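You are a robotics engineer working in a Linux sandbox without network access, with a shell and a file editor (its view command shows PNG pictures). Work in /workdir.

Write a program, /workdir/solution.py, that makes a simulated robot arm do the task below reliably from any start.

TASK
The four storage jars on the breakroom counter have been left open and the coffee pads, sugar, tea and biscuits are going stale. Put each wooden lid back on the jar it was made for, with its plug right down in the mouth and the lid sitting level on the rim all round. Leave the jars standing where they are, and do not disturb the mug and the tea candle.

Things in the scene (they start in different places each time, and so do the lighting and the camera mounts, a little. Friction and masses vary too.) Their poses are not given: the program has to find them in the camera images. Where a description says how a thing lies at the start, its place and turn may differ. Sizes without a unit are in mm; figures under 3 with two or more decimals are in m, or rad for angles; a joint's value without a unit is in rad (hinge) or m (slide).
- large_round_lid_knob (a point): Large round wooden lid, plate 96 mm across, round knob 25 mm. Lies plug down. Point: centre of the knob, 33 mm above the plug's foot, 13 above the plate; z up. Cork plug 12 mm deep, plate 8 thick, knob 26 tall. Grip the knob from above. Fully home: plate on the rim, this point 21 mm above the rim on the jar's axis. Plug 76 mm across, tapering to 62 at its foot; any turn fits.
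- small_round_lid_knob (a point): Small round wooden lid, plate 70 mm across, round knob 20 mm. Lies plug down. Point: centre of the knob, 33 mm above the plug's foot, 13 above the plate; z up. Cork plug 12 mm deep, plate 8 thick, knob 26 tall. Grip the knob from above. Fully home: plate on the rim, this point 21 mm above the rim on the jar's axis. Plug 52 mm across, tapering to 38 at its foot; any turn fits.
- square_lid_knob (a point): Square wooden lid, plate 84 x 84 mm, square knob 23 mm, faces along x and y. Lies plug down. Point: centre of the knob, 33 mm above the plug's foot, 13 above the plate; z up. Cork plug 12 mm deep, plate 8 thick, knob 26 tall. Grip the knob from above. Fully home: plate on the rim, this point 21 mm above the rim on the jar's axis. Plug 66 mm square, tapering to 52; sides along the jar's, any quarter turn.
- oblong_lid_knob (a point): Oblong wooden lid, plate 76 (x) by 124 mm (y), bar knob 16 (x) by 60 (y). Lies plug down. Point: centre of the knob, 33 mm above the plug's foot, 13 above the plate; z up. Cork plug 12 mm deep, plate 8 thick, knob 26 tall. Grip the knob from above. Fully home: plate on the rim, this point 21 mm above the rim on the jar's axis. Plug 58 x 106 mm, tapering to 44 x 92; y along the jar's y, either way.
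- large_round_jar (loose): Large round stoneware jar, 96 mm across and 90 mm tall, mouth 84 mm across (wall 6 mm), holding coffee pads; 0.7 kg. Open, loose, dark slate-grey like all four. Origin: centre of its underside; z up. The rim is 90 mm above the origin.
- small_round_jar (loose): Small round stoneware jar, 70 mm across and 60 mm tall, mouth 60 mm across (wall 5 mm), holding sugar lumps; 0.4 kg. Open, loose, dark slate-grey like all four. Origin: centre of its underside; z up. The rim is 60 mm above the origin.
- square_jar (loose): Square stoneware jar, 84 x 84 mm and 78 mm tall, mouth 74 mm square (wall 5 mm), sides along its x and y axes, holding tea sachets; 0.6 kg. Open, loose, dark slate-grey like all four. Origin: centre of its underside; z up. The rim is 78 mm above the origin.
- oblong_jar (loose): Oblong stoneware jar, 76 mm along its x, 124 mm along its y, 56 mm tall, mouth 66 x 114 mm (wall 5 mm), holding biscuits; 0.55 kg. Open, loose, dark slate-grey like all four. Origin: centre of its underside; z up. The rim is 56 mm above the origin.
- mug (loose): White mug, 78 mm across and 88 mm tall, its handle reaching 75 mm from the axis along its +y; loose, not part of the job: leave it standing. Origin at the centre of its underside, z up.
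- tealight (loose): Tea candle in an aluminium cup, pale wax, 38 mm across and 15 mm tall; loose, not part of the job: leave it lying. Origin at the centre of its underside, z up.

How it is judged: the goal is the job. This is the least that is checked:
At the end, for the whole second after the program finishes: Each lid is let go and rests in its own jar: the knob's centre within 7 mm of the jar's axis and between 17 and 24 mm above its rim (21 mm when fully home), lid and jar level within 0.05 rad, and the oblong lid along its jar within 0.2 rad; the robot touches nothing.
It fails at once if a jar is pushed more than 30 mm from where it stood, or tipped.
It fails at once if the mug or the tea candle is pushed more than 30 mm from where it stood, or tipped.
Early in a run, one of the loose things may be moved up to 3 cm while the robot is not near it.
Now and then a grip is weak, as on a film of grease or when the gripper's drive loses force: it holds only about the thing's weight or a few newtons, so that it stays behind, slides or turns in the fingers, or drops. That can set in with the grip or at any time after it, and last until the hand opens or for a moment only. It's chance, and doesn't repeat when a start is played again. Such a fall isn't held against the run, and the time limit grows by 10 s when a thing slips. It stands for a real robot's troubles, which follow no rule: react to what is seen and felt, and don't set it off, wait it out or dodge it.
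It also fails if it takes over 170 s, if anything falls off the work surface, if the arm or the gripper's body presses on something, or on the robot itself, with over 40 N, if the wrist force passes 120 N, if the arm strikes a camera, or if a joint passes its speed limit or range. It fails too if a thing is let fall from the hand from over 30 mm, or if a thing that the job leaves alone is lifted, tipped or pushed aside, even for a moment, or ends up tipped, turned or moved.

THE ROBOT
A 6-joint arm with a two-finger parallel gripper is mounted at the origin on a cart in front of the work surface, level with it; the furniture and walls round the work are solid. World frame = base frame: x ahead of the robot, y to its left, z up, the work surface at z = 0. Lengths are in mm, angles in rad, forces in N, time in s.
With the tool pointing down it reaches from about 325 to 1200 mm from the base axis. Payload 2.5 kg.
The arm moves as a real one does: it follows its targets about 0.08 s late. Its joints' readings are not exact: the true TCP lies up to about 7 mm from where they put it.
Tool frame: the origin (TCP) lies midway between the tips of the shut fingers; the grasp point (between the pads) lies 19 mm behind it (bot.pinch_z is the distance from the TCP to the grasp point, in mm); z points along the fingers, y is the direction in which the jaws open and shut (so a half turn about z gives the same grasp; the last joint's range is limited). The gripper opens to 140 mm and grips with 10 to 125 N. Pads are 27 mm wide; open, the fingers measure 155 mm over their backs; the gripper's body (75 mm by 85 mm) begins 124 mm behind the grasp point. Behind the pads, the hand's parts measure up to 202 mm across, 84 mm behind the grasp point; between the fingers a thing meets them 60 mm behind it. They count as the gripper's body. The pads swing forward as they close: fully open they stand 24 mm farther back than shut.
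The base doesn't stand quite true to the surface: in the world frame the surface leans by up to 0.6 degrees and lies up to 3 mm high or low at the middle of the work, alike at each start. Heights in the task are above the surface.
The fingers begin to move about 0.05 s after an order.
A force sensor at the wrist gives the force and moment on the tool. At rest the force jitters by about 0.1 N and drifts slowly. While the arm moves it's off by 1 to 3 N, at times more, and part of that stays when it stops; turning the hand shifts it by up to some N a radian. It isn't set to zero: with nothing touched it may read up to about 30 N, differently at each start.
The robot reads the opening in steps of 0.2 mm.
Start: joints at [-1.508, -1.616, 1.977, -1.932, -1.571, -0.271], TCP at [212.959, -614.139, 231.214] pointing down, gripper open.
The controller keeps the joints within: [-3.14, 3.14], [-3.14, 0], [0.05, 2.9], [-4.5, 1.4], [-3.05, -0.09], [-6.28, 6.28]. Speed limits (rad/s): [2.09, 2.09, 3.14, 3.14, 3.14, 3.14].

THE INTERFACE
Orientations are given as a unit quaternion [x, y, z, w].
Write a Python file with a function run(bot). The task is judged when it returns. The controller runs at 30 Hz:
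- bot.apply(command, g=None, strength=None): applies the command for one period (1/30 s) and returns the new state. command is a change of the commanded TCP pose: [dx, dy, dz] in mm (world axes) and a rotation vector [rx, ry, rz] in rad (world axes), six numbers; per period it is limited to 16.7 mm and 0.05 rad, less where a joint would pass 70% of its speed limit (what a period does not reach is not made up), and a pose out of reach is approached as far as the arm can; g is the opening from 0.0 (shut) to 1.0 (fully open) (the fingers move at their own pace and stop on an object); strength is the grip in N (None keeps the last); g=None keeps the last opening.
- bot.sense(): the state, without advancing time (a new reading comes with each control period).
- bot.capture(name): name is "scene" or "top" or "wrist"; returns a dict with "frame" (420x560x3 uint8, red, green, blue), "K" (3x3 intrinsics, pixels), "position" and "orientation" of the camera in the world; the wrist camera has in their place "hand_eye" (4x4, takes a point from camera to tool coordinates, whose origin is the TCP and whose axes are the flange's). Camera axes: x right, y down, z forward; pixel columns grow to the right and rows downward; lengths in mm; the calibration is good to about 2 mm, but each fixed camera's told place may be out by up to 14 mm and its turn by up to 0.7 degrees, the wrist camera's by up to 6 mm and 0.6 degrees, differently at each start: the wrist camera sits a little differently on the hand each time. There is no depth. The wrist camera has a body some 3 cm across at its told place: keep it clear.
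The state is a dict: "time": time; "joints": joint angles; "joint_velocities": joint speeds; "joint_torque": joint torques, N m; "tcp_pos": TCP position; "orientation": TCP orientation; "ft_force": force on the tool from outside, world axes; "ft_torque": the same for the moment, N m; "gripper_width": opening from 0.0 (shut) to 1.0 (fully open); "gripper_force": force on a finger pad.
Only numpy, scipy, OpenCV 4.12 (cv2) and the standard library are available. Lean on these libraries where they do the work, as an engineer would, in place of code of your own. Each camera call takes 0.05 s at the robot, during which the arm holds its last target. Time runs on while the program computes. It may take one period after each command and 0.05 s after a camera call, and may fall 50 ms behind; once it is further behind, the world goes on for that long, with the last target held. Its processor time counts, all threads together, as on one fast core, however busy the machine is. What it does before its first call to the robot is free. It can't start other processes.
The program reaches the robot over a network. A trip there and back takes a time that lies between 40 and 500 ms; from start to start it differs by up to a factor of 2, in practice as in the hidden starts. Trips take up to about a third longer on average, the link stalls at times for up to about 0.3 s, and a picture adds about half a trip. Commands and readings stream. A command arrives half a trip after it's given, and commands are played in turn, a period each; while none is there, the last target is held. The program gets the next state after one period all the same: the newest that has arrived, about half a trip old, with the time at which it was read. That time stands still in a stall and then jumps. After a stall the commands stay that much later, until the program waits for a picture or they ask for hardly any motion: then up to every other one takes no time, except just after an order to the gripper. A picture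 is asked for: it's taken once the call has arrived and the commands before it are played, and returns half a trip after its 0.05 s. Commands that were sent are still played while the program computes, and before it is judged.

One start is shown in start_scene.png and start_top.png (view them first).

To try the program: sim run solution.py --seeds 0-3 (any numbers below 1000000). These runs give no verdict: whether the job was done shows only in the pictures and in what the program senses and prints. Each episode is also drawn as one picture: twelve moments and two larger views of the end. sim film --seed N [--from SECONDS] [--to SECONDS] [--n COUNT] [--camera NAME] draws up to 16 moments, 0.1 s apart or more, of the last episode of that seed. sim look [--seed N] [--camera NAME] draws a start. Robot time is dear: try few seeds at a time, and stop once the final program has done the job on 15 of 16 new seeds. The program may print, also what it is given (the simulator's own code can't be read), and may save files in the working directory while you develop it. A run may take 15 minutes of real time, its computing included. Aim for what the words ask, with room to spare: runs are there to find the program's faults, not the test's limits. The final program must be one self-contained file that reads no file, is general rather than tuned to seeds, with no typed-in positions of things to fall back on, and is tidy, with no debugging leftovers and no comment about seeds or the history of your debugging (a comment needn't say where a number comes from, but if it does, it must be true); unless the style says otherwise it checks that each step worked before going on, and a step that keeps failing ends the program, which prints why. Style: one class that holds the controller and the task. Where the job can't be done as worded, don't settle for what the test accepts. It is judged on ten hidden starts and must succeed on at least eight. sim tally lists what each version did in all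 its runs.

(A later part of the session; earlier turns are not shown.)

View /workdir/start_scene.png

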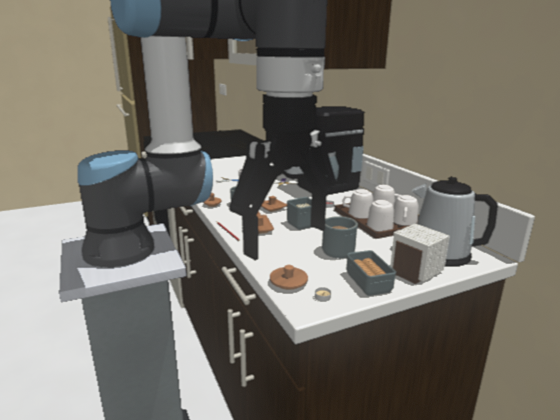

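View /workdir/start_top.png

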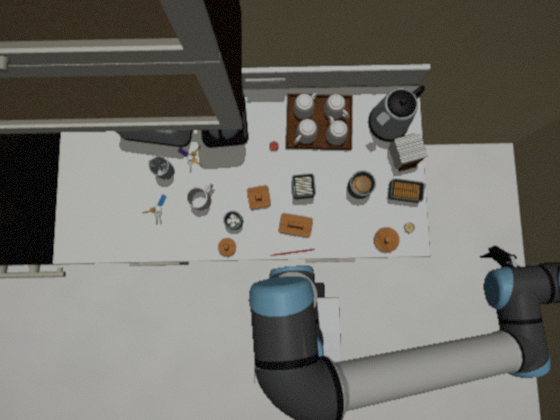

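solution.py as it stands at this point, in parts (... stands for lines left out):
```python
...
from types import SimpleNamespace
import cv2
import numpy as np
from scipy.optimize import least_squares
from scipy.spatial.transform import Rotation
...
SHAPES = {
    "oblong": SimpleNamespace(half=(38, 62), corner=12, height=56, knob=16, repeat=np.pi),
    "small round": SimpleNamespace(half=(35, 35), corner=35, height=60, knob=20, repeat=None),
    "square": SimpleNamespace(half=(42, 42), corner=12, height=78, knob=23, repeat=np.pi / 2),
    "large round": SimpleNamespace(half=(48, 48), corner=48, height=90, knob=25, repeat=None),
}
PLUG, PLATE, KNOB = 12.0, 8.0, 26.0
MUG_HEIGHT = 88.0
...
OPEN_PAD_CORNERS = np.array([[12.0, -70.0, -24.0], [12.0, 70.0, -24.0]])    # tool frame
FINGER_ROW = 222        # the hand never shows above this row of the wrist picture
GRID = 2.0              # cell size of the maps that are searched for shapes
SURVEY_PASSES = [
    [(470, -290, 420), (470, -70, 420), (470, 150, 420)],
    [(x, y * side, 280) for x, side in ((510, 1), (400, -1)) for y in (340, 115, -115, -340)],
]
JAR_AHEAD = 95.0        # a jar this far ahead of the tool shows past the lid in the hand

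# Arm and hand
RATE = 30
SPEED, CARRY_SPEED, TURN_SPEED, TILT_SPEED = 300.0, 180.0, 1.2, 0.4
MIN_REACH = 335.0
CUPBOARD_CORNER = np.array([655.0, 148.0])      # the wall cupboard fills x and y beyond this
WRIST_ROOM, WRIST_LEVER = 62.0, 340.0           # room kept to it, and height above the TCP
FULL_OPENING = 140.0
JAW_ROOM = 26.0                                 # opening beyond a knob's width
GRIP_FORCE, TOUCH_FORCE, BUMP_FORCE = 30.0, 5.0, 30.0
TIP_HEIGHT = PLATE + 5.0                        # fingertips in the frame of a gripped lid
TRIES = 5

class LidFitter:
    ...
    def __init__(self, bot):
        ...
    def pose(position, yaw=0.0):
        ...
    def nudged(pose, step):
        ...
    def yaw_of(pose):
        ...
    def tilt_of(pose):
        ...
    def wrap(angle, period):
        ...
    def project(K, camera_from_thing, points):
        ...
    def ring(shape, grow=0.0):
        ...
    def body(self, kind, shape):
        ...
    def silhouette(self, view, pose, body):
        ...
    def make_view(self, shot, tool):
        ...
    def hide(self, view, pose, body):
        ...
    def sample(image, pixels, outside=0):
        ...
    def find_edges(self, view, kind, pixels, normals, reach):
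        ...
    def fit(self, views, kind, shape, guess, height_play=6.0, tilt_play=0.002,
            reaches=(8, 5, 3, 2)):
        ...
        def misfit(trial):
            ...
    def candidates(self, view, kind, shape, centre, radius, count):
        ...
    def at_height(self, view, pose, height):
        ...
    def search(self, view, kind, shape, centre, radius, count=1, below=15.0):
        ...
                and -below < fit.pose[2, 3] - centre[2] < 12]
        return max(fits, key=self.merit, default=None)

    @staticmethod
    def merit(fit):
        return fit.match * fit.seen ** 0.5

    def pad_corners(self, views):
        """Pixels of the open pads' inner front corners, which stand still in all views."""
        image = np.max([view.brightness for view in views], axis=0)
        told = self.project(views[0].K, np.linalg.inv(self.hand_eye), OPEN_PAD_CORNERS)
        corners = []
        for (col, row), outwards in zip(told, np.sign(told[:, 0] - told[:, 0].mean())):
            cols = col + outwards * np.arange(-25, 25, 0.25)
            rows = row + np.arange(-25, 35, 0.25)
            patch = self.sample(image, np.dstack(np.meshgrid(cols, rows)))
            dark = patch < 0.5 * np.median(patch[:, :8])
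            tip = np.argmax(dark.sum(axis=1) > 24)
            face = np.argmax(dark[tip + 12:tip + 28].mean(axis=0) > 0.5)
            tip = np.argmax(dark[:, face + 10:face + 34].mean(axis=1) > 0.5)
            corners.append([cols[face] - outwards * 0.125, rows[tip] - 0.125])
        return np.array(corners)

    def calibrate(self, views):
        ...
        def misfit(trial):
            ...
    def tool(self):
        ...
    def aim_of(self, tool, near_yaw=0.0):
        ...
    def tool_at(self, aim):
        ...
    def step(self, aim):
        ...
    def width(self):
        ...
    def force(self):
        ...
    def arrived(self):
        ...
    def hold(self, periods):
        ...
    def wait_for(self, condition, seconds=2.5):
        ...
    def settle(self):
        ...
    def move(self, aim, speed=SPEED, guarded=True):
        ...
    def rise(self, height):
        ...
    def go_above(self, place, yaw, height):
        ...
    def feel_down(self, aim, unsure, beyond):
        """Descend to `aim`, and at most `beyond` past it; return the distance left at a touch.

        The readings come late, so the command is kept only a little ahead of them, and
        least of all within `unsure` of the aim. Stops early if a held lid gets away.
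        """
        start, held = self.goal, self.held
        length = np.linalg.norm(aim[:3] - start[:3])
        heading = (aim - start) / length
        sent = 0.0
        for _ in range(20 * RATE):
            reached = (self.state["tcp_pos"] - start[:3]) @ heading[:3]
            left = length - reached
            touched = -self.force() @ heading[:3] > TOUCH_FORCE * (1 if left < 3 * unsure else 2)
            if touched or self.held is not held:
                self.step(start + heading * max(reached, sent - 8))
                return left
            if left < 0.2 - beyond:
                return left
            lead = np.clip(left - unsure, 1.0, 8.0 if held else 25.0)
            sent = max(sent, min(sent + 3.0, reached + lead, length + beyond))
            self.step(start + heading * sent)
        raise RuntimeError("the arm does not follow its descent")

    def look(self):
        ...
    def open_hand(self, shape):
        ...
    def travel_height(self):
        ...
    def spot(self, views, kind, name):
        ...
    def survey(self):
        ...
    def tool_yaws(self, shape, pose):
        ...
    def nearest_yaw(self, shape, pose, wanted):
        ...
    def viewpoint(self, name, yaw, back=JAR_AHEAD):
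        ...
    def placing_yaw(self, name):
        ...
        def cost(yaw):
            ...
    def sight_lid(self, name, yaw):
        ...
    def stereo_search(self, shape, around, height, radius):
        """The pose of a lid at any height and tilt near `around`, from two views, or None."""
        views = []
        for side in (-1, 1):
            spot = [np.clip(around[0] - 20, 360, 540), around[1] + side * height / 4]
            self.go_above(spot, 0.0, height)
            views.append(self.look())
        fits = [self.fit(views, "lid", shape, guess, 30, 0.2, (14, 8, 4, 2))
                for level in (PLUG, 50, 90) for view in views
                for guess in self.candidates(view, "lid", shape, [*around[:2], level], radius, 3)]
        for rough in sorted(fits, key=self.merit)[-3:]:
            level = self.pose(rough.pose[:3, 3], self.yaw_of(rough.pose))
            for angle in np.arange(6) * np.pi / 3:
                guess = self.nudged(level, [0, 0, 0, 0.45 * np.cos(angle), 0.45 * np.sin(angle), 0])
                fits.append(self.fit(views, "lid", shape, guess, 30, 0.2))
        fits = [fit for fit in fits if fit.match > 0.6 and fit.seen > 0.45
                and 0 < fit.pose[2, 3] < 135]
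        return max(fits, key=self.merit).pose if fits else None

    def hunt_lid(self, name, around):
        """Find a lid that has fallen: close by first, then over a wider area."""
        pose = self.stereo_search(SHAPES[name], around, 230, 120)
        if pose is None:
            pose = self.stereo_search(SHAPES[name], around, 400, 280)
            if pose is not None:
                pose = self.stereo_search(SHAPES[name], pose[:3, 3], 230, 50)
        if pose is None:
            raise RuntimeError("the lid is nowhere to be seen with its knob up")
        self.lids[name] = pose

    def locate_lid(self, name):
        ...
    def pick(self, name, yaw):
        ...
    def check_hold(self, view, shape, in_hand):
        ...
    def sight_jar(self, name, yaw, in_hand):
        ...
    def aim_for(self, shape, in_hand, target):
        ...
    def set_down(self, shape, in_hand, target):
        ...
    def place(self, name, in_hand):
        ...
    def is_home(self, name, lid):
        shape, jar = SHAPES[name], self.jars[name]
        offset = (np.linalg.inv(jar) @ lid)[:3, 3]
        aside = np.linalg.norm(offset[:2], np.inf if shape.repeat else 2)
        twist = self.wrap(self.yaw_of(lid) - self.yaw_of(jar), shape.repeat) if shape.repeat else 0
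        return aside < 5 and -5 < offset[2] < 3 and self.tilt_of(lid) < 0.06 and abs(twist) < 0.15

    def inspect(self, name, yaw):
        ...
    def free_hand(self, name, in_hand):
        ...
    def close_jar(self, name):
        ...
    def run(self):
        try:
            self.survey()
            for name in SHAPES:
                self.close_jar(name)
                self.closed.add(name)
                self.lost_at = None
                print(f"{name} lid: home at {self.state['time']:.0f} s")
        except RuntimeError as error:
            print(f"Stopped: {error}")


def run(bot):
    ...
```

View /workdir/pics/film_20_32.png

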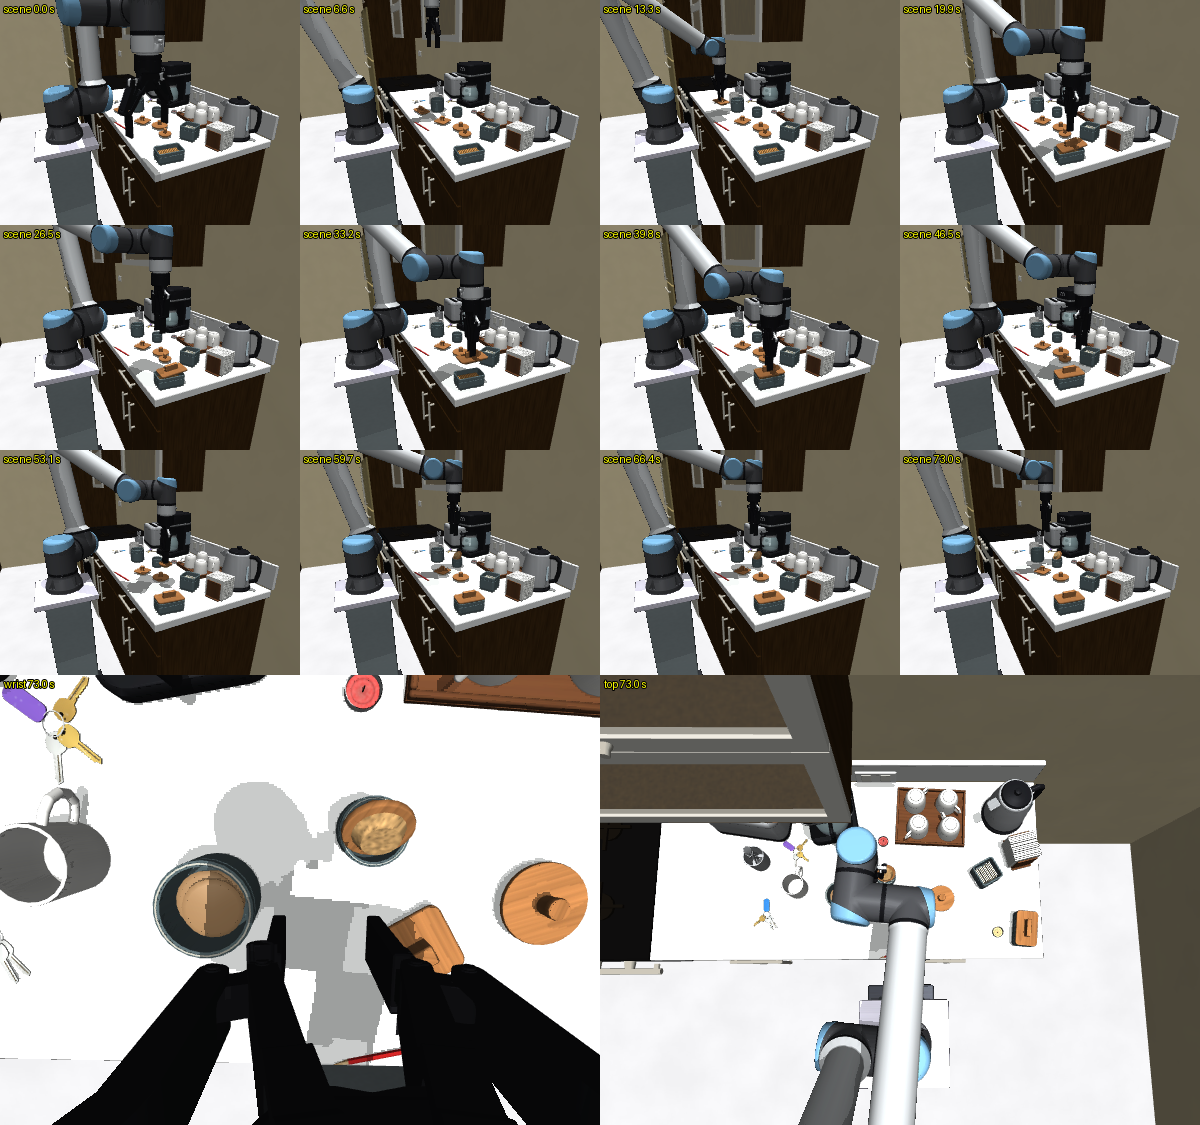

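```bash
cd /workdir; cat > t7.py <<'E'
import pickle,sys,glob
from solution import *
np.set_printoptions(linewidth=200,precision=2,suppress=True)
L=LidFitter.__new__(LidFitter)
def ratio(v,P,shape):
    r=L.ring(shape); out=[]
    for pts in (np.vstack([r*k for k in(.15,.3,.45)]),L.ring(shape,-4)):
        px=L.project(v.K,v.from_world@P,np.c_[pts,np.full(len(pts),PLATE)])
        out.append(np.median(L.sample(v.colour['lid'],px[None])))
    return out[0]/out[1]
sh,_,J,Ld=pickle.load(open('d/i223615.pkl','rb'))
for s in sh[-2:]:
    L.hand_eye=s[3]; print('flipped',ratio(L.make_view(s[0],s[1]),Ld['small round'],SHAPES['small round']))
for f in glob.glob('d/r2233*.pkl')+['d/r223090.pkl','d/r222989.pkl']:
    sh=pickle.load(open(f,'rb'))[0]; L.hand_eye=sh[-1][3]; V=[L.make_view(s[0],s[1]) for s in sh[:3]]; o=[]
    for n,shape in SHAPES.items():
        for v in V:
            r=L.search(v,'lid',shape,[*v.tool[:2,3],12],220,count=2,below=25)
            if r and r.match>.9: o.append(ratio(v,r.pose,shape))
    print(np.array(o))
E
python3 t7.py
```

```text
flipped 0.7653873
flipped 0.7386604
[1.05 1.06 1.07 1.02 1.03 1.05 1.08 1.05 1.06]
[1.07 1.04 1.03 1.05 1.04 1.04 1.04]
[1.03 1.06 1.03 1.04 1.03 1.02]
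[1.04 1.06 1.04 1.08 1.06 1.04]
[1.04 1.04 1.06 1.11 1.06 1.07]
[1.18 0.95 1.02 1.1  0.95 0.98]
```

```bash
cd /workdir; python3 - <<'E'
s=open('solution.py').read()
s=s.replace('''        return max(fits, key=self.merit).pose if fits else None
''','''        if not fits:
            return None
        pose = max(fits, key=self.merit).pose
        if all(self.shows_cork(view, shape, pose) for view in views):
            raise RuntimeError("the lid lies upside down, with its knob out of reach")
        return pose
''')
s=s.replace('''    def pad_corners(''','''    def shows_cork(self, view, shape, pose):
        """Whether a lid's middle is paler than its edge, as when the plug faces up."""
        def colour(plan):
            points = np.column_stack([plan, np.full(len(plan), PLATE)])
            pixels = self.project(view.K, view.from_world @ pose, points)
            return np.median(self.sample(view.colour["lid"], pixels[None]))

        middle = np.vstack([self.ring(shape) * share for share in (0.15, 0.3, 0.45)])
        return colour(middle) < 0.85 * colour(self.ring(shape, -4.0))

    def pad_corners(''')
s=s.replace("nowhere to be seen with its knob up","nowhere to be seen")
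s=s.replace("return aside < 5 and -5 < offset[2] < 3 and self.tilt_of(lid) < 0.06 and abs(twist) < 0.15","return (aside < 4.5 and -5 < offset[2] < 3 and self.tilt_of(lid) < 0.07\n                and abs(twist) < 0.15)")
s=s.replace('''                print(f"{name} lid: home at {self.state['time']:.0f} s")
''','''                print(f"{name} lid: home at {self.state['time']:.0f} s")
            self.move([*PARK_SPOT, 0, 0, 0])
            self.settle()
''').replace("MIN_REACH = 335.0\n","MIN_REACH = 335.0\nPARK_SPOT = (470, -70, 420)\n")
open('solution.py','w').write(s)
E
cat solution.py; awk 'length>100' solution.py
```

```text
"""Put four wooden lids on their jars, guided by the wrist camera.

Lengths are in mm and angles in rad. A pose is a 4x4 matrix. A jar's frame lies in
the middle of its rim and a lid's in the middle of its plate's underside, so the
two coincide when the lid is home.
"""
from types import SimpleNamespace

import cv2
import numpy as np
from scipy.optimize import least_squares
from scipy.spatial.transform import Rotation

# Half sizes of jar and plate, corner radius, rim height, knob width between the
# jaws, and the turn after which the shape repeats (None: round).
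SHAPES = {
    "oblong": SimpleNamespace(half=(38, 62), corner=12, height=56, knob=16, repeat=np.pi),
    "small round": SimpleNamespace(half=(35, 35), corner=35, height=60, knob=20, repeat=None),
    "square": SimpleNamespace(half=(42, 42), corner=12, height=78, knob=23, repeat=np.pi / 2),
    "large round": SimpleNamespace(half=(48, 48), corner=48, height=90, knob=25, repeat=None),
}
PLUG, PLATE, KNOB = 12.0, 8.0, 26.0
MUG_HEIGHT = 88.0

# Camera
OPEN_PAD_CORNERS = np.array([[12.0, -70.0, -24.0], [12.0, 70.0, -24.0]])    # tool frame
FINGER_ROW = 222        # the hand never shows above this row of the wrist picture
GRID = 2.0              # cell size of the maps that are searched for shapes
SURVEY_PASSES = [
    [(470, -290, 420), (470, -70, 420), (470, 150, 420)],
    [(x, y * side, 280) for x, side in ((510, 1), (400, -1)) for y in (340, 115, -115, -340)],
]
JAR_AHEAD = 95.0        # a jar this far ahead of the tool shows past the lid in the hand

# Arm and hand
RATE = 30
SPEED, CARRY_SPEED, TURN_SPEED, TILT_SPEED = 300.0, 180.0, 1.2, 0.4
MIN_REACH = 335.0
PARK_SPOT = (470, -70, 420)
CUPBOARD_CORNER = np.array([655.0, 148.0])      # the wall cupboard fills x and y beyond this
WRIST_ROOM, WRIST_LEVER = 62.0, 340.0           # room kept to it, and height above the TCP
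FULL_OPENING = 140.0
JAW_ROOM = 26.0                                 # opening beyond a knob's width
GRIP_FORCE, TOUCH_FORCE, BUMP_FORCE = 30.0, 5.0, 30.0
TIP_HEIGHT = PLATE + 5.0                        # fingertips in the frame of a gripped lid
TRIES = 5


class LidFitter:
    """Controller, perception and task sequence. A step that fails raises RuntimeError."""

    def __init__(self, bot):
        self.bot = bot
        self.state = bot.sense()
        self.goal = self.aim_of(self.tool())    # x, y, z, tilt about x and y, yaw
        self.opening = FULL_OPENING
        self.rest_force = self.state["ft_force"]
        self.hand_eye = None
        self.jars, self.lids = {}, {}
        self.closed = set()
        self.held = None                        # shape of the lid in the hand
        self.lost_at = None                     # where the tool was when a lid got away

    # ------------------------------------------------------------------ geometry

    @staticmethod
    def pose(position, yaw=0.0):
        pose = np.eye(4)
        pose[:3, :3] = Rotation.from_rotvec([0, 0, yaw]).as_matrix()
        pose[:3, 3] = position
        return pose

    @staticmethod
    def nudged(pose, step):
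        """The pose shifted by step[:3] and turned about its origin by step[3:]."""
        result = pose.copy()
        result[:3, :3] = cv2.Rodrigues(np.array(step[3:], float))[0] @ pose[:3, :3]
        result[:3, 3] += step[:3]
        return result

    @staticmethod
    def yaw_of(pose):
        return np.arctan2(pose[1, 0], pose[0, 0])

    @staticmethod
    def tilt_of(pose):
        return np.arccos(min(1.0, abs(pose[2, 2])))

    @staticmethod
    def wrap(angle, period):
        return (angle + period / 2) % period - period / 2

    @staticmethod
    def project(K, camera_from_thing, points):
        seen = (points @ camera_from_thing[:3, :3].T + camera_from_thing[:3, 3]) @ K.T
        return seen[:, :2] / np.maximum(seen[:, 2:], 1.0)

    @staticmethod
    def ring(shape, grow=0.0):
        """The shape's outline in plan, moved outwards by `grow`."""
        angles = (np.arange(64) + 0.5) * np.pi / 32
        rays = np.column_stack([np.cos(angles), np.sin(angles)])
        return np.sign(rays) * (np.array(shape.half) - shape.corner) + rays * (shape.corner + grow)

    def body(self, kind, shape):
        """Points whose convex hull is the jar, or the lid's plate, with rounded edges."""
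        if kind == "lid":
            levels = [(PLATE, -1.8), (PLATE - 1.5, -0.5), (1.0, -0.5)]
        else:
            levels = [(-0.5, -1.1), (-2.5, -0.1), (6 - shape.height, -1.0), (-shape.height, -5.0)]
        return np.vstack([np.column_stack([self.ring(shape, grow), np.full(64, z)])
                          for z, grow in levels])

    def silhouette(self, view, pose, body):
        """Evenly spaced points of a body's outline: in its frame, as pixels, and normals."""
        pixels = self.project(view.K, view.from_world @ pose, body)
        hull = cv2.convexHull(pixels.astype(np.float32), returnPoints=False).ravel()
        hull = np.append(hull, hull[0])
        sides = np.diff(pixels[hull], axis=0)
        lengths = np.linalg.norm(sides, axis=1) + 1e-9
        along = np.append(0.0, np.cumsum(lengths))
        at = (np.arange(96) + 0.5) * along[-1] / 96
        side = np.searchsorted(along, at) - 1
        share = ((at - along[side]) / lengths[side])[:, None]
        points = body[hull[side]] * (1 - share) + body[hull[side + 1]] * share
        normals = sides[side][:, ::-1] * [1, -1] / lengths[side, None]
        return points, pixels[hull[side]] + sides[side] * share, normals

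    # ---------------------------------------------------------------- perception

    def make_view(self, shot, tool):
        """Colour maps of a wrist picture, with haze and the light's colour taken out."""
        image = shot["frame"].astype(np.float32)
        image -= np.percentile(cv2.blur(image[300:], (7, 7))[::4, ::4], 20, axis=(0, 1))
        samples = image[:FINGER_ROW:4, ::4].reshape(-1, 3)
        brightness = samples.min(axis=1)
        low, high = np.percentile(brightness, [75, 95])
        image /= samples[(brightness >= low) & (brightness <= high)].mean(axis=0)
        sharp = cv2.GaussianBlur(image, (0, 0), 0.6)
        red, green, blue = cv2.split(np.maximum(cv2.GaussianBlur(image, (0, 0), 0.9), 0))
        hand = (np.maximum(red, green) < 0.13).astype(np.uint8)
        hand[:FINGER_ROW] = 0
        hand = cv2.morphologyEx(hand, cv2.MORPH_OPEN, np.ones((5, 5), np.uint8))
        wood = (red - blue) / (red + blue + 0.05)
        tint = (green - 0.75 * red - 0.25 * blue) / (np.minimum(green, 0.3) + 0.05)
        slate = (tint + 0.4 * np.maximum(0.3 - red, 0)) * np.clip((0.8 - green) / 0.4, 0, 1)
        slate[wood > 0.25] = 0
        return SimpleNamespace(
            K=shot["K"], tool=tool, from_world=np.linalg.inv(tool @ self.hand_eye),
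            brightness=sharp[..., 1], hidden=cv2.dilate(hand, np.ones((11, 11), np.uint8)),
            colour={"lid": wood / 0.3, "jar": slate / 0.06},    # above 1 where it applies
            contrast={"lid": sharp[..., 0] - 2 * sharp[..., 2], "jar": -sharp[..., 0]})

    def hide(self, view, pose, body):
        """A copy of the view in which the pixels covered by a body are ignored."""
        outline = self.silhouette(view, pose, body)[1].round().astype(np.int32)
        hidden = cv2.fillConvexPoly(view.hidden.copy(), outline, 1)
        cv2.polylines(hidden, [outline], True, 1, 7)
        return SimpleNamespace(**{**vars(view), "hidden": hidden})

    @staticmethod
    def sample(image, pixels, outside=0):
        pixels = pixels.astype(np.float32)
        return cv2.remap(image, pixels[..., 0], pixels[..., 1], cv2.INTER_LINEAR,
                         borderValue=outside)

    def find_edges(self, view, kind, pixels, normals, reach):
        """Along each normal: offset of the thing's edge, whether found, whether in sight."""
        offsets = np.arange(-reach - 4, reach + 4.1, 0.5)
        lines = pixels[:, None] + offsets[:, None] * normals[:, None]
        contrast = self.sample(view.contrast[kind], lines)
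        colour = self.sample(view.colour[kind], lines)
        hidden = self.sample(view.hidden, lines, outside=1)
        middle = len(offsets) // 2
        in_sight = ~hidden[:, middle - 4:middle + 5].any(axis=1)
        at = np.arange(8, len(offsets) - 8)
        drop = contrast[:, at - 1] - contrast[:, at + 1]
        lasting = contrast[:, at - 2] - np.max([contrast[:, at + k] for k in (2, 4, 6, 8)], axis=0)
        inside = np.max([colour[:, at - k] for k in (1, 2, 3, 4, 6, 8)], axis=0)
        # Outside its pale rim a jar may show only as a dark line; a shadow is even inside.
        dark_line = contrast[:, at - 2] - np.min([contrast[:, at - k] for k in (4, 6, 8)], axis=0)
        trust = np.where(inside > 0.8, 1.0, 0.4 * (dark_line > 0.03) * (kind == "jar"))
        trust *= (colour[:, at + 5] < 1.0) & (hidden[:, at] == 0)
        score = np.minimum(drop, lasting) * trust * np.exp(-0.5 * (offsets[at] / reach) ** 2)
        rows, best = np.arange(len(pixels)), score.argmax(axis=1)
        before, peak, after = (contrast[rows, at[best] + k - 1] - contrast[rows, at[best] + k + 1]
                               for k in (-1, 0, 1))
        vertex = 0.5 * (after - before) / np.maximum(2 * peak - before - after, 1e-6)
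        found = in_sight & (score[rows, best] > 0.015) & (abs(vertex) < 1.5)
        return offsets[at[best]] + 0.5 * np.clip(vertex, -1, 1), found, in_sight

    def fit(self, views, kind, shape, guess, height_play=6.0, tilt_play=0.002,
            reaches=(8, 5, 3, 2)):
        """Refine a pose until the model's outline lies on the edges in all the views.

        `match` in the result is the share of the visible outline that does so, and
        `seen` the share of the outline that is visible.
        """
        body = self.body(kind, shape)
        play = np.array([30, 30, height_play, tilt_play, tilt_play, 0.5 if shape.repeat else 1e-3])
        step = np.zeros(6)

        def misfit(trial):
            pose = self.nudged(guess, trial * play)
            parts = [((self.project(view.K, view.from_world @ pose, points) - edges) * normals).sum(1)
                     for view, points, edges, normals in targets]
            return np.concatenate(parts + [0.5 * trial])

        for reach in reaches:
            targets, visible = [], 0
            for view in views:
                points, pixels, normals = self.silhouette(view, self.nudged(guess, step * play), body)
                offset, found, in_sight = self.find_edges(view, kind, pixels, normals, reach)
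                edges = pixels + offset[:, None] * normals
                targets.append((view, points[found], edges[found], normals[found]))
                visible += in_sight.sum()
            step = least_squares(misfit, step, loss="cauchy", f_scale=reach / 4, x_scale="jac",
                                 ftol=1e-3, max_nfev=12).x
        hits = (abs(misfit(step)[:-6]) < 1.0).sum()
        return SimpleNamespace(pose=self.nudged(guess, step * play), match=hits / max(visible, 24),
                               seen=visible / (96 * len(views)))

    def candidates(self, view, kind, shape, centre, radius, count):
        """Level poses at the height of `centre` where the colours suggest the shape."""
        mask = ((view.colour[kind] > 1) & (view.hidden == 0)).astype(np.uint8)
        if kind == "jar":
            mask = cv2.morphologyEx(mask, cv2.MORPH_OPEN, np.ones((2, 2), np.uint8))
            scale = view.K[0, 0] / np.linalg.norm((view.from_world @ [*centre, 1])[:3])
            for blob in cv2.findContours(mask, cv2.RETR_LIST, cv2.CHAIN_APPROX_SIMPLE)[0]:
                if cv2.minEnclosingCircle(blob)[1] < 110 * scale:   # a wall round its contents
                    cv2.fillConvexPoly(mask, cv2.convexHull(blob), 1)
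        evidence = (2.0 * mask - 1).astype(np.float32) * (view.hidden == 0)
        margin = int((np.hypot(*shape.half) + 10) / GRID)
        cells = int(radius / GRID)
        corner = np.array(centre[:2]) - (cells + margin) * GRID
        level = centre[2] + (PLATE if kind == "lid" else -shape.height) / 2
        plane = np.array([[GRID, 0, corner[0]], [0, GRID, corner[1]], [0, 0, level], [0, 0, 1]])
        plan = cv2.warpPerspective(evidence, view.K @ view.from_world[:3] @ plane,
                                   (2 * (cells + margin) + 1,) * 2,
                                   flags=cv2.INTER_LINEAR | cv2.WARP_INVERSE_MAP)
        yaws = np.arange(0, shape.repeat - 0.01, np.pi / 18) if shape.repeat else [0.0]
        scores = []
        for yaw in yaws:
            turn = self.pose([0, 0, 0], yaw)[:2, :2]
            template = np.zeros((2 * margin + 1,) * 2, np.float32)
            for grow, value in ((9.0, -1), (0.0, 1)):
                outline = self.ring(shape, grow) @ turn.T / GRID + margin
                cv2.fillConvexPoly(template, (outline * 8).astype(np.int32), value, shift=3)
            scores.append(cv2.matchTemplate(plan, template / abs(template).sum(), cv2.TM_CCORR))
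        best, best_yaw = np.max(scores, axis=0), np.argmax(scores, axis=0)
        poses = []
        for _ in range(count):
            _, score, _, (col, row) = cv2.minMaxLoc(best)
            if score < 0.3:
                break
            place = corner + (np.array([col, row]) + margin) * GRID
            poses.append(self.pose([*place, centre[2]], yaws[best_yaw[row, col]]))
            cv2.circle(best, (col, row), int(40 / GRID), -1, -1)
        return poses

    def at_height(self, view, pose, height):
        """The pose moved along the line of sight to the given height."""
        sight = pose[:3, 3] - np.linalg.inv(view.from_world)[:3, 3]
        return self.nudged(pose, [*(sight * (height - pose[2, 3]) / sight[2]), 0, 0, 0])

    def search(self, view, kind, shape, centre, radius, count=1, below=15.0):
        """The best fit of a level thing near `centre`, or None if there is no good one."""
        fits = []
        for guess in self.candidates(view, kind, shape, centre, radius, count):
            rough = self.fit([view], kind, shape, guess, reaches=(8, 5, 3))
            if rough.match > 0.35:
                for start in (guess, self.at_height(view, rough.pose, centre[2])):
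                    fits.append(self.fit([view], kind, shape, start, reaches=(3, 2, 2)))
        fits = [fit for fit in fits if fit.match > 0.55 and fit.seen > 0.4
                and -below < fit.pose[2, 3] - centre[2] < 12]
        return max(fits, key=self.merit, default=None)

    @staticmethod
    def merit(fit):
        return fit.match * fit.seen ** 0.5

    def shows_cork(self, view, shape, pose):
        """Whether a lid's middle is paler than its edge, as when the plug faces up."""
        def colour(plan):
            points = np.column_stack([plan, np.full(len(plan), PLATE)])
            pixels = self.project(view.K, view.from_world @ pose, points)
            return np.median(self.sample(view.colour["lid"], pixels[None]))

        middle = np.vstack([self.ring(shape) * share for share in (0.15, 0.3, 0.45)])
< truncated lines 290-461 >
...elf):
        """Tool height at which a carried lid clears the mug and every jar."""
        tops = [shape.height + (PLATE + KNOB) * (name in self.closed)
                for name, shape in SHAPES.items()]
        return max(MUG_HEIGHT, *tops) + 22 + PLUG + TIP_HEIGHT

    def spot(self, views, kind, name):
        """The best sighting of an upright jar or lid in survey views, or None."""
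        shape = SHAPES[name]
        height = shape.height if kind == "jar" else PLUG
        # From afar a jar in shadow may show only its mouth, and so seem lower than it is.
        below = 70 if kind == "jar" else 25
        sightings = [(fit, view) for view in views if (fit := self.search(
            view, kind, shape, [*view.tool[:2, 3], height], 220, count=3, below=below))]
        if not sightings:
            return None
        fit, view = max(sightings, key=lambda sighting: self.merit(sighting[0]))
        return self.at_height(view, fit.pose, height)

    def survey(self):
        """Calibrate the camera and find every jar and lid from high above the counter."""
        for spots in SURVEY_PASSES:
            views, missing = [], []
            for spot in spots:
                self.move([*spot, 0, 0, 0])
                views.append(self.look())
            self.calibrate(views)
            for kind, found in (("jar", self.jars), ("lid", self.lids)):
                for name, shape in SHAPES.items():
                    found[name] = self.spot(views, kind, name)
                    if found[name] is None:
                        missing.append(f"{name} {kind}")
                    else:
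                        body = self.body(kind, shape)
                        views = [self.hide(view, found[name], body) for view in views]
            if not missing:
                return
        raise RuntimeError(f"cannot find the {', the '.join(missing)}")

    def tool_yaws(self, shape, pose):
        """The tool yaws at which the jaws suit a lid lying at `pose`."""
        turns = np.arange(0, 2 * np.pi - 0.01, shape.repeat or np.pi / 12)
        return self.wrap(self.yaw_of(pose) + np.pi / 2 + turns, 2 * np.pi)

    def nearest_yaw(self, shape, pose, wanted):
        if not shape.repeat:
            return wanted
        return wanted + self.wrap(self.tool_yaws(shape, pose)[0] - wanted, shape.repeat)

    def viewpoint(self, name, yaw, back=JAR_AHEAD):
        return self.jars[name][:2, 3] - back * np.array([np.cos(yaw), np.sin(yaw)])

    def placing_yaw(self, name):
        """The yaw that lets the jar be viewed from over open counter, with room for the camera."""
        shape, jar = SHAPES[name], self.jars[name][:2, 3]
        others = [pose[:2, 3] for things in (self.jars, self.lids)
                  for other, pose in things.items() if other != name]

        def cost(yaw):
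            spot = self.viewpoint(name, yaw)
            camera = (self.pose([*jar, 0], yaw) @ [self.hand_eye[0, 3], 0, 0, 1])[:2]
            off_counter = max(0, 350 - spot[0]) + max(0, -420 - spot[1]) + max(0, spot[0] - 590)
            near_appliances = max(0, camera[0] - 635) * (camera[1] > 90)
            crowding = sum(max(0, 100 - np.linalg.norm(spot - other)) for other in others)
            detour = np.linalg.norm(spot - self.lids[name][:2, 3])
            return 5 * off_counter + 2 * near_appliances + crowding + 0.15 * detour + 15 * abs(yaw)

        return min(self.tool_yaws(shape, self.jars[name]), key=cost)

    def sight_lid(self, name, yaw):
        """Measure a lid that lies on the counter from right above; False if it is not there."""
        shape = SHAPES[name]
        for _ in range(3):
            expected = self.lids[name]
            self.go_above(expected[:2, 3], self.nearest_yaw(shape, expected, yaw),
                          self.travel_height())
            fit = self.search(self.look(), "lid", shape, [*expected[:2, 3], PLUG], 50)
            if not fit or fit.match < 0.75:
                return False
            self.lids[name] = fit.pose
            if np.linalg.norm(fit.pose[:2, 3] - self.goal[:2]) < 15:
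                return True
        return False

    def stereo_search(self, shape, around, height, radius):
        """The pose of a lid at any height and tilt near `around`, from two views, or None."""
        views = []
        for side in (-1, 1):
            spot = [np.clip(around[0] - 20, 360, 540), around[1] + side * height / 4]
            self.go_above(spot, 0.0, height)
            views.append(self.look())
        fits = [self.fit(views, "lid", shape, guess, 30, 0.2, (14, 8, 4, 2))
                for level in (PLUG, 50, 90) for view in views
                for guess in self.candidates(view, "lid", shape, [*around[:2], level], radius, 3)]
        for rough in sorted(fits, key=self.merit)[-3:]:
            level = self.pose(rough.pose[:3, 3], self.yaw_of(rough.pose))
            for angle in np.arange(6) * np.pi / 3:
                guess = self.nudged(level, [0, 0, 0, 0.45 * np.cos(angle), 0.45 * np.sin(angle), 0])
                fits.append(self.fit(views, "lid", shape, guess, 30, 0.2))
        fits = [fit for fit in fits if fit.match > 0.6 and fit.seen > 0.45
                and 0 < fit.pose[2, 3] < 135]
        if not fits:
            return None
        pose = max(fits, key=self.merit).pose
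        if all(self.shows_cork(view, shape, pose) for view in views):
            raise RuntimeError("the lid lies upside down, with its knob out of reach")
        return pose

    def hunt_lid(self, name, around):
        """Find a lid that has fallen: close by first, then over a wider area."""
        pose = self.stereo_search(SHAPES[name], around, 230, 120)
        if pose is None:
            pose = self.stereo_search(SHAPES[name], around, 400, 280)
            if pose is not None:
                pose = self.stereo_search(SHAPES[name], pose[:3, 3], 230, 50)
        if pose is None:
            raise RuntimeError("the lid is nowhere to be seen")
        self.lids[name] = pose

    def locate_lid(self, name):
        """Measure the lid where it last lay, or else hunt for it where it got away."""
        last, lost_at = self.lids[name], self.lost_at
        self.lost_at = None
        if lost_at is not None and np.linalg.norm(lost_at[:2] - last[:2, 3]) > 30:
            self.hunt_lid(name, lost_at)
        elif last[2, 3] > PLUG + 6 or not self.sight_lid(name, self.placing_yaw(name)):
            self.hunt_lid(name, last[:3, 3])

    def pick(self, name, yaw):
        """Grip a lid's knob, along the lid's own axis, and lift it."""
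        shape, lid = SHAPES[name], self.lids[name]
        if self.tilt_of(lid) > 0.7:
            raise RuntimeError("the lid lies too steeply to be gripped by its knob")
        flip = np.diag([1.0, -1.0, -1.0, 1.0])
        grip = self.aim_of(lid @ self.pose([0, 0, TIP_HEIGHT], np.pi / 2) @ flip)
        grip[5] = yaw + self.wrap(grip[5] - yaw, shape.repeat) if shape.repeat else yaw
        if self.tilt_of(lid) < 0.05:
            grip[3:5] = 0
        clear = grip + [*lid[:3, 2] * (KNOB + 10), 0, 0, 0]
        if np.linalg.norm(clear[:2] - self.goal[:2]) > 15 or abs(clear[5] - self.goal[5]) > 0.2:
            self.move([*clear[:2], max(clear[2], self.travel_height()), *clear[3:]])
        self.move(clear, SPEED / 2)
        self.wait_for(lambda: self.state["tcp_pos"][2] < clear[2] + 5)
        if self.feel_down(grip, unsure=0.0, beyond=0.0) > 5:
            raise RuntimeError("the fingers met something on the way to the knob")
        for self.opening in np.linspace(self.opening, 0, 12):
            self.step(self.goal)
        firm = self.wait_for(lambda: self.width() < shape.knob + 4
                             and self.state["gripper_force"] > GRIP_FORCE / 2, 1.5)
        self.hold(3)
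        if abs(self.width() - shape.knob) > 4:
            raise RuntimeError(f"the fingers closed to {self.width():.0f} mm, not on the knob")
        if not firm:
            raise RuntimeError("the fingers do not build up their force")
        self.held = shape
        in_hand = np.linalg.inv(self.tool()) @ lid
        in_hand[1, 3] = 0.0
        self.rise(max(self.travel_height(), clear[2]))
        if grip[3:5].any():
            self.move([*self.goal[:3], 0, 0, self.goal[5]])
        return in_hand

    def check_hold(self, view, shape, in_hand):
        """The lid's pose in the tool frame as the picture shows it."""
        if not self.held:
            raise RuntimeError("the lid slipped out of the fingers")
        guess = view.tool @ in_hand
        fit = self.fit([view], "lid", shape, guess, 8, 0.005)
        if fit.match < 0.7:
            guesses = [self.nudged(guess, [0, 0, -sag, *view.tool[:3, 1] * swing])
                       for sag in (0, 10) for swing in (-0.3, 0, 0.3)]
            swung = max((self.fit([view], "lid", shape, guess, 8, 0.1) for guess in guesses),
                        key=self.merit)
            if swung.match > fit.match + 0.15:
                fit = swung
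        if fit.match < 0.45 or self.tilt_of(fit.pose) > 0.2:
            raise RuntimeError("the lid has turned in the fingers")
        return np.linalg.inv(view.tool) @ fit.pose

    def sight_jar(self, name, yaw, in_hand):
        """Measure the jar and the carried lid in one picture, so that camera errors cancel."""
        shape = SHAPES[name]
        misses = 0
        for _ in range(4):
            yaw = self.nearest_yaw(shape, self.jars[name], yaw)
            expected = self.jars[name][:2, 3]
            self.go_above(self.viewpoint(name, yaw, JAR_AHEAD + 12 * misses), yaw,
                          self.travel_height() + 30 * misses)
            view = self.look()
            in_hand = self.check_hold(view, shape, in_hand)
            view = self.hide(view, view.tool @ in_hand, self.body("lid", shape))
            fit = self.search(view, "jar", shape, [*expected, shape.height], 45)
            if not fit:
                misses += 1
                continue
            self.jars[name] = fit.pose
            if fit.match < 0.8 - 0.05 * misses:
                misses += 1
            elif np.linalg.norm(fit.pose[:2, 3] - expected) < 14:
                return in_hand
        raise RuntimeError("the jar cannot be made out")

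    def aim_for(self, shape, in_hand, target):
        """The aim that brings the lid in the hand to `target`, with the tool upright."""
        aim = np.array([*target[:3, 3], 0, 0, self.goal[5]])
        if shape.repeat:
            lid = self.tool_at(aim) @ in_hand
            aim[5] += self.wrap(self.yaw_of(target) - self.yaw_of(lid), shape.repeat)
        aim[:3] += target[:3, 3] - (self.tool_at(aim) @ in_hand)[:3, 3]
        return aim

    def set_down(self, shape, in_hand, target):
        """Lower the lid until it bears on its support; return how far short it stopped."""
        aim = self.aim_for(shape, in_hand, target)
        self.move([*aim[:2], *self.goal[2:5], aim[5]])
        rock = self.tilt_of(self.tool_at(aim) @ in_hand) * max(shape.half)
        return self.feel_down(aim, unsure=3.0 + rock, beyond=6.0) - rock

    def place(self, name, in_hand):
        shape, jar = SHAPES[name], self.jars[name]
        aim = self.aim_for(shape, in_hand, jar)
        self.go_above(aim, aim[5], self.travel_height())
        in_hand = self.check_hold(self.look(), shape, in_hand)
        short = self.set_down(shape, in_hand, jar)
        if not self.held:
            raise RuntimeError("the lid slipped out of the fingers")
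        if short > 18:
            raise RuntimeError(f"the lid stopped {short:.0f} mm above its seat")
        if abs(short) < 7:      # touch tells the rim's height better than sight
            self.jars[name] = self.nudged(jar, [0, 0, short, 0, 0, 0])
        self.lids[name] = self.jars[name]
        self.open_hand(shape)

    def is_home(self, name, lid):
        shape, jar = SHAPES[name], self.jars[name]
        offset = (np.linalg.inv(jar) @ lid)[:3, 3]
        aside = np.linalg.norm(offset[:2], np.inf if shape.repeat else 2)
        twist = self.wrap(self.yaw_of(lid) - self.yaw_of(jar), shape.repeat) if shape.repeat else 0
        return (aside < 4.5 and -5 < offset[2] < 3 and self.tilt_of(lid) < 0.07
                and abs(twist) < 0.15)

    def inspect(self, name, yaw):
        """Check from above and from one side that the lid sits level in its jar."""
        shape, jar = SHAPES[name], self.jars[name]
        self.go_above(jar[:2, 3], yaw, self.travel_height())
        views = [self.look()]
        self.go_above(self.viewpoint(name, yaw), yaw, self.travel_height())
        views.append(self.look())
        fit = self.fit(views, "lid", shape, jar, 6, 0.1)
        return fit.match > 0.65 and self.is_home(name, fit.pose)

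    def free_hand(self, name, in_hand):
        """After a failed step: put a lid still held back where it lay, and lift the open hand."""
        shape = SHAPES[name]
        if self.held:
            aim = self.aim_for(shape, in_hand, self.lids[name])
            self.go_above(aim, aim[5], self.travel_height())
            self.settle()
            if self.held:
                self.set_down(shape, in_hand, self.lids[name])
        self.open_hand(shape)
        self.rise(self.travel_height())

    def close_jar(self, name):
        """Put one lid on its jar, starting over from wherever it is if a step fails."""
        self.opening = SHAPES[name].knob + JAW_ROOM
        for _ in range(TRIES):
            in_hand = None
            try:
                self.locate_lid(name)
                yaw = self.placing_yaw(name)
                on_jar = np.linalg.norm(self.lids[name][:3, 3] - self.jars[name][:3, 3]) < 9
                if on_jar and self.inspect(name, yaw):
                    return
                in_hand = self.pick(name, yaw)
                in_hand = self.sight_jar(name, yaw, in_hand)
                self.place(name, in_hand)
                if self.inspect(name, self.goal[5]):
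                    return
                raise RuntimeError("the lid does not sit home")
            except RuntimeError as error:
                reason = error
                print(f"{name} lid: {reason}")
                self.free_hand(name, in_hand)
        raise RuntimeError(f"the {name} lid failed {TRIES} times, last because {reason}")

    def run(self):
        try:
            self.survey()
            for name in SHAPES:
                self.close_jar(name)
                self.closed.add(name)
                self.lost_at = None
                print(f"{name} lid: home at {self.state['time']:.0f} s")
            self.move([*PARK_SPOT, 0, 0, 0])
            self.settle()
        except RuntimeError as error:
            print(f"Stopped: {error}")


def run(bot):
    LidFitter(bot).run()
            parts = [((self.project(view.K, view.from_world @ pose, points) - edges) * normals).sum(1)
                points, pixels, normals = self.silhouette(view, self.nudged(guess, step * play), body)
```

```bash
cd /workdir; python3 -c "
import pickle,cv2,numpy as np
sh=pickle.load(open('d/r223122.pkl','rb'))[0]
print([s[1][:3,3].round() for s in sh])
c=pickle.load(open(sorted(__import__('glob').glob('d/c*.pkl'))[0],'rb'))[0][4]
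cv2.imwrite('d/z.png',cv2.resize(c['frame'][200:300,330:470,::-1],None,fx=8,fy=8,interpolation=cv2.INTER_CUBIC))"
```

View /workdir/d/z.png

```text
[array([ 470., -290.,  420.]), array([470., -70., 420.]), array([470., 150., 420.]), array([510., 340., 280.]), array([510., 115., 280.]), array([ 510., -115.,  280.]), array([ 510., -340.,  280.]), array([ 400., -340.,  280.]), array([ 400., -115.,  280.]), array([400., 115., 280.]), array([400., 340., 280.])]
```

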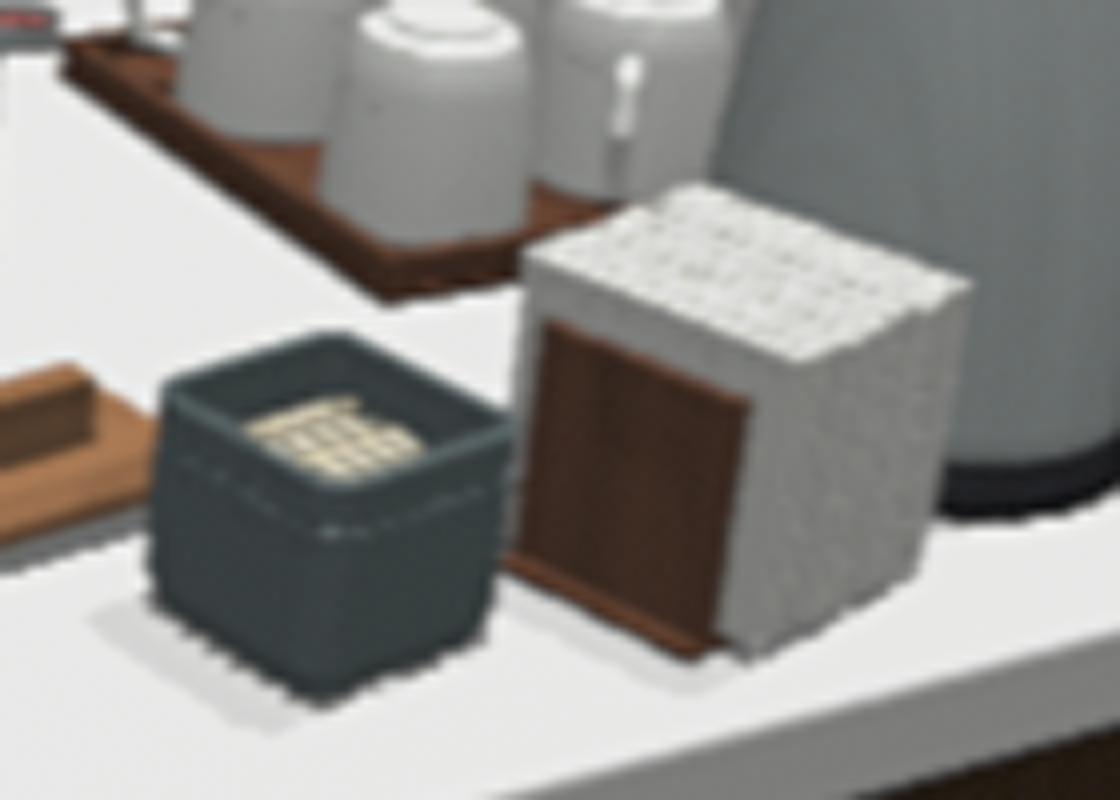

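```bash
cd /workdir; python3 - <<'E'
s=open('solution.py').read()
def rep(a,b):
    global s
    assert a in s,a
    s=s.replace(a,b)
rep('''        if abs(short) < 7:      # touch tells the rim's height better than sight
            self.jars[name] = self.nudged(jar, [0, 0, short, 0, 0, 0])
        self.lids[name] = self.jars[name]
''','''        self.lids[name] = jar
''')
rep("-5 < offset[2] < 3 and","-5 < offset[2] < 3.5 and")
rep('''        start, held = self.goal, self.held
''','''        start, held = self.goal, self.held
        self.rest_force = self.state["ft_force"]
''')
rep('''            off_counter = max(0, 350 - spot[0]) + max(0, -420 - spot[1]) + max(0, spot[0] - 590)
            near_appliances = max(0, camera[0] - 635) * (camera[1] > 90)
''','''            astray = abs(spot - np.clip(spot, *HOVER_AREA)).sum()
            near_appliances = (max(0, camera[0] - CUPBOARD_CORNER[0] + 20)
                               * (camera[1] > CUPBOARD_CORNER[1] - WRIST_ROOM))
''')
rep("5 * off_counter","5 * astray")
rep("PARK_SPOT = (470, -70, 420)\n","PARK_SPOT = (470, -70, 420)\nHOVER_AREA = ((350, -400), (570, 280))          # clear of the counter's edges and tall clutter\n")
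rep('''            parts = [((self.project(view.K, view.from_world @ pose, points) - edges) * normals).sum(1)
                     for view, points, edges, normals in targets]
            return np.concatenate(parts + [0.5 * trial])
''','''            gaps = [(self.project(view.K, view.from_world @ pose, points) - edges) * normals
                    for view, points, edges, normals in targets]
            return np.append(np.vstack(gaps).sum(axis=1), 0.5 * trial)
''')
rep('''            targets, visible = [], 0
''','''            targets, visible, pose = [], 0, self.nudged(guess, step * play)
''')
rep("self.silhouette(view, self.nudged(guess, step * play), body)","self.silhouette(view, pose, body)")
rep('''        for self.opening in np.linspace(self.opening, 0, 12):
            self.step(self.goal)
''','''        for opening in np.linspace(self.opening, 0, 12):
            self.opening = opening
            self.step(self.goal)
''')
rep('''    def place(self, name, in_hand):
''','''    def place(self, name, in_hand):
        """Check the grip once more above the jar, lower the lid onto the rim and let go."""
''')
rep('''        """Grip a lid's knob, along the lid's own axis, and lift it."""''','''        """Grip a lid's knob along the lid's axis and lift; return its pose in the tool frame."""''')
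rep('''        return fit.match > 0.65 and self.is_home(name, fit.pose)
''','''        if fit.match < 0.65 or not self.is_home(name, fit.pose):
            return False
        aside = np.linalg.norm(fit.pose[:2, 3] - jar[:2, 3])
        print(f"{name} lid: home at {self.state['time']:.0f} s, {aside:.1f} mm off the axis, "
              f"{fit.pose[2, 3] - jar[2, 3]:+.1f} mm from the rim")
        return True
''')
rep('''                print(f"{name} lid: home at {self.state['time']:.0f} s")
''','')
open('solution.py','w').write(s)
E
awk 'length>100' solution.py; sim run solution.py --seeds 100-103
```

```text
seed 100: ran (88.94 s, 1.28 s of it while the program computed)
  peaks (forces smoothed over 0.04 s; joint_speed as a share of its limit): {'wrist_N': 12.71, 'joint_speed': 0.34}
  printed:
    oblong lid: home at 28 s, 0.8 mm off the axis, -0.7 mm from the rim
    small round lid: home at 47 s, 0.8 mm off the axis, -0.4 mm from the rim
    square lid: home at 66 s, 0.4 mm off the axis, -0.7 mm from the rim
    large round lid: home at 85 s, 0.6 mm off the axis, -1.0 mm from the rim
seed 101: ran (8.17 s)
  peaks (forces smoothed over 0.04 s; joint_speed as a share of its limit): {'wrist_N': 1.98, 'joint_speed': 0.31}
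  printed:
    Stopped: the fingertips are not where the wrist camera should see them
seed 102: ran (89.58 s, 1.27 s of it while the program computed)
  peaks (forces smoothed over 0.04 s; joint_speed as a share of its limit): {'wrist_N': 12.93, 'joint_speed': 0.31}
  printed:
    oblong lid: home at 28 s, 0.5 mm off the axis, +0.4 mm from the rim
    small round lid: home at 49 s, 0.6 mm off the axis, -0.3 mm from the rim
    square lid: home at 66 s, 0.7 mm off the axis, -0.1 mm from the rim
    large round lid: home at 86 s, 0.7 mm off the axis, -0.9 mm from the rim
seed 103: ran (103.59 s, 3.78 s of it while the program computed)
  peaks (forces smoothed over 0.04 s; joint_speed as a share of its limit): {'wrist_N': 13.64, 'joint_speed': 0.42}
  printed:
    oblong lid: home at 44 s, 0.8 mm off the axis, +0.5 mm from the rim
    small round lid: home at 61 s, 0.4 mm off the axis, -0.0 mm from the rim
    square lid: home at 82 s, 0.2 mm off the axis, -0.3 mm from the rim
    large round lid: home at 100 s, 0.5 mm off the axis, -0.3 mm from the rim
seed 100 drawn, picture: /workdir/pics/film_24_100.png
seed 101 drawn, picture: /workdir/pics/film_24_101.png
seed 102 drawn, picture: /workdir/pics/film_24_102.png
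seed 103 drawn, picture: /workdir/pics/film_24_103.png
4 run
```

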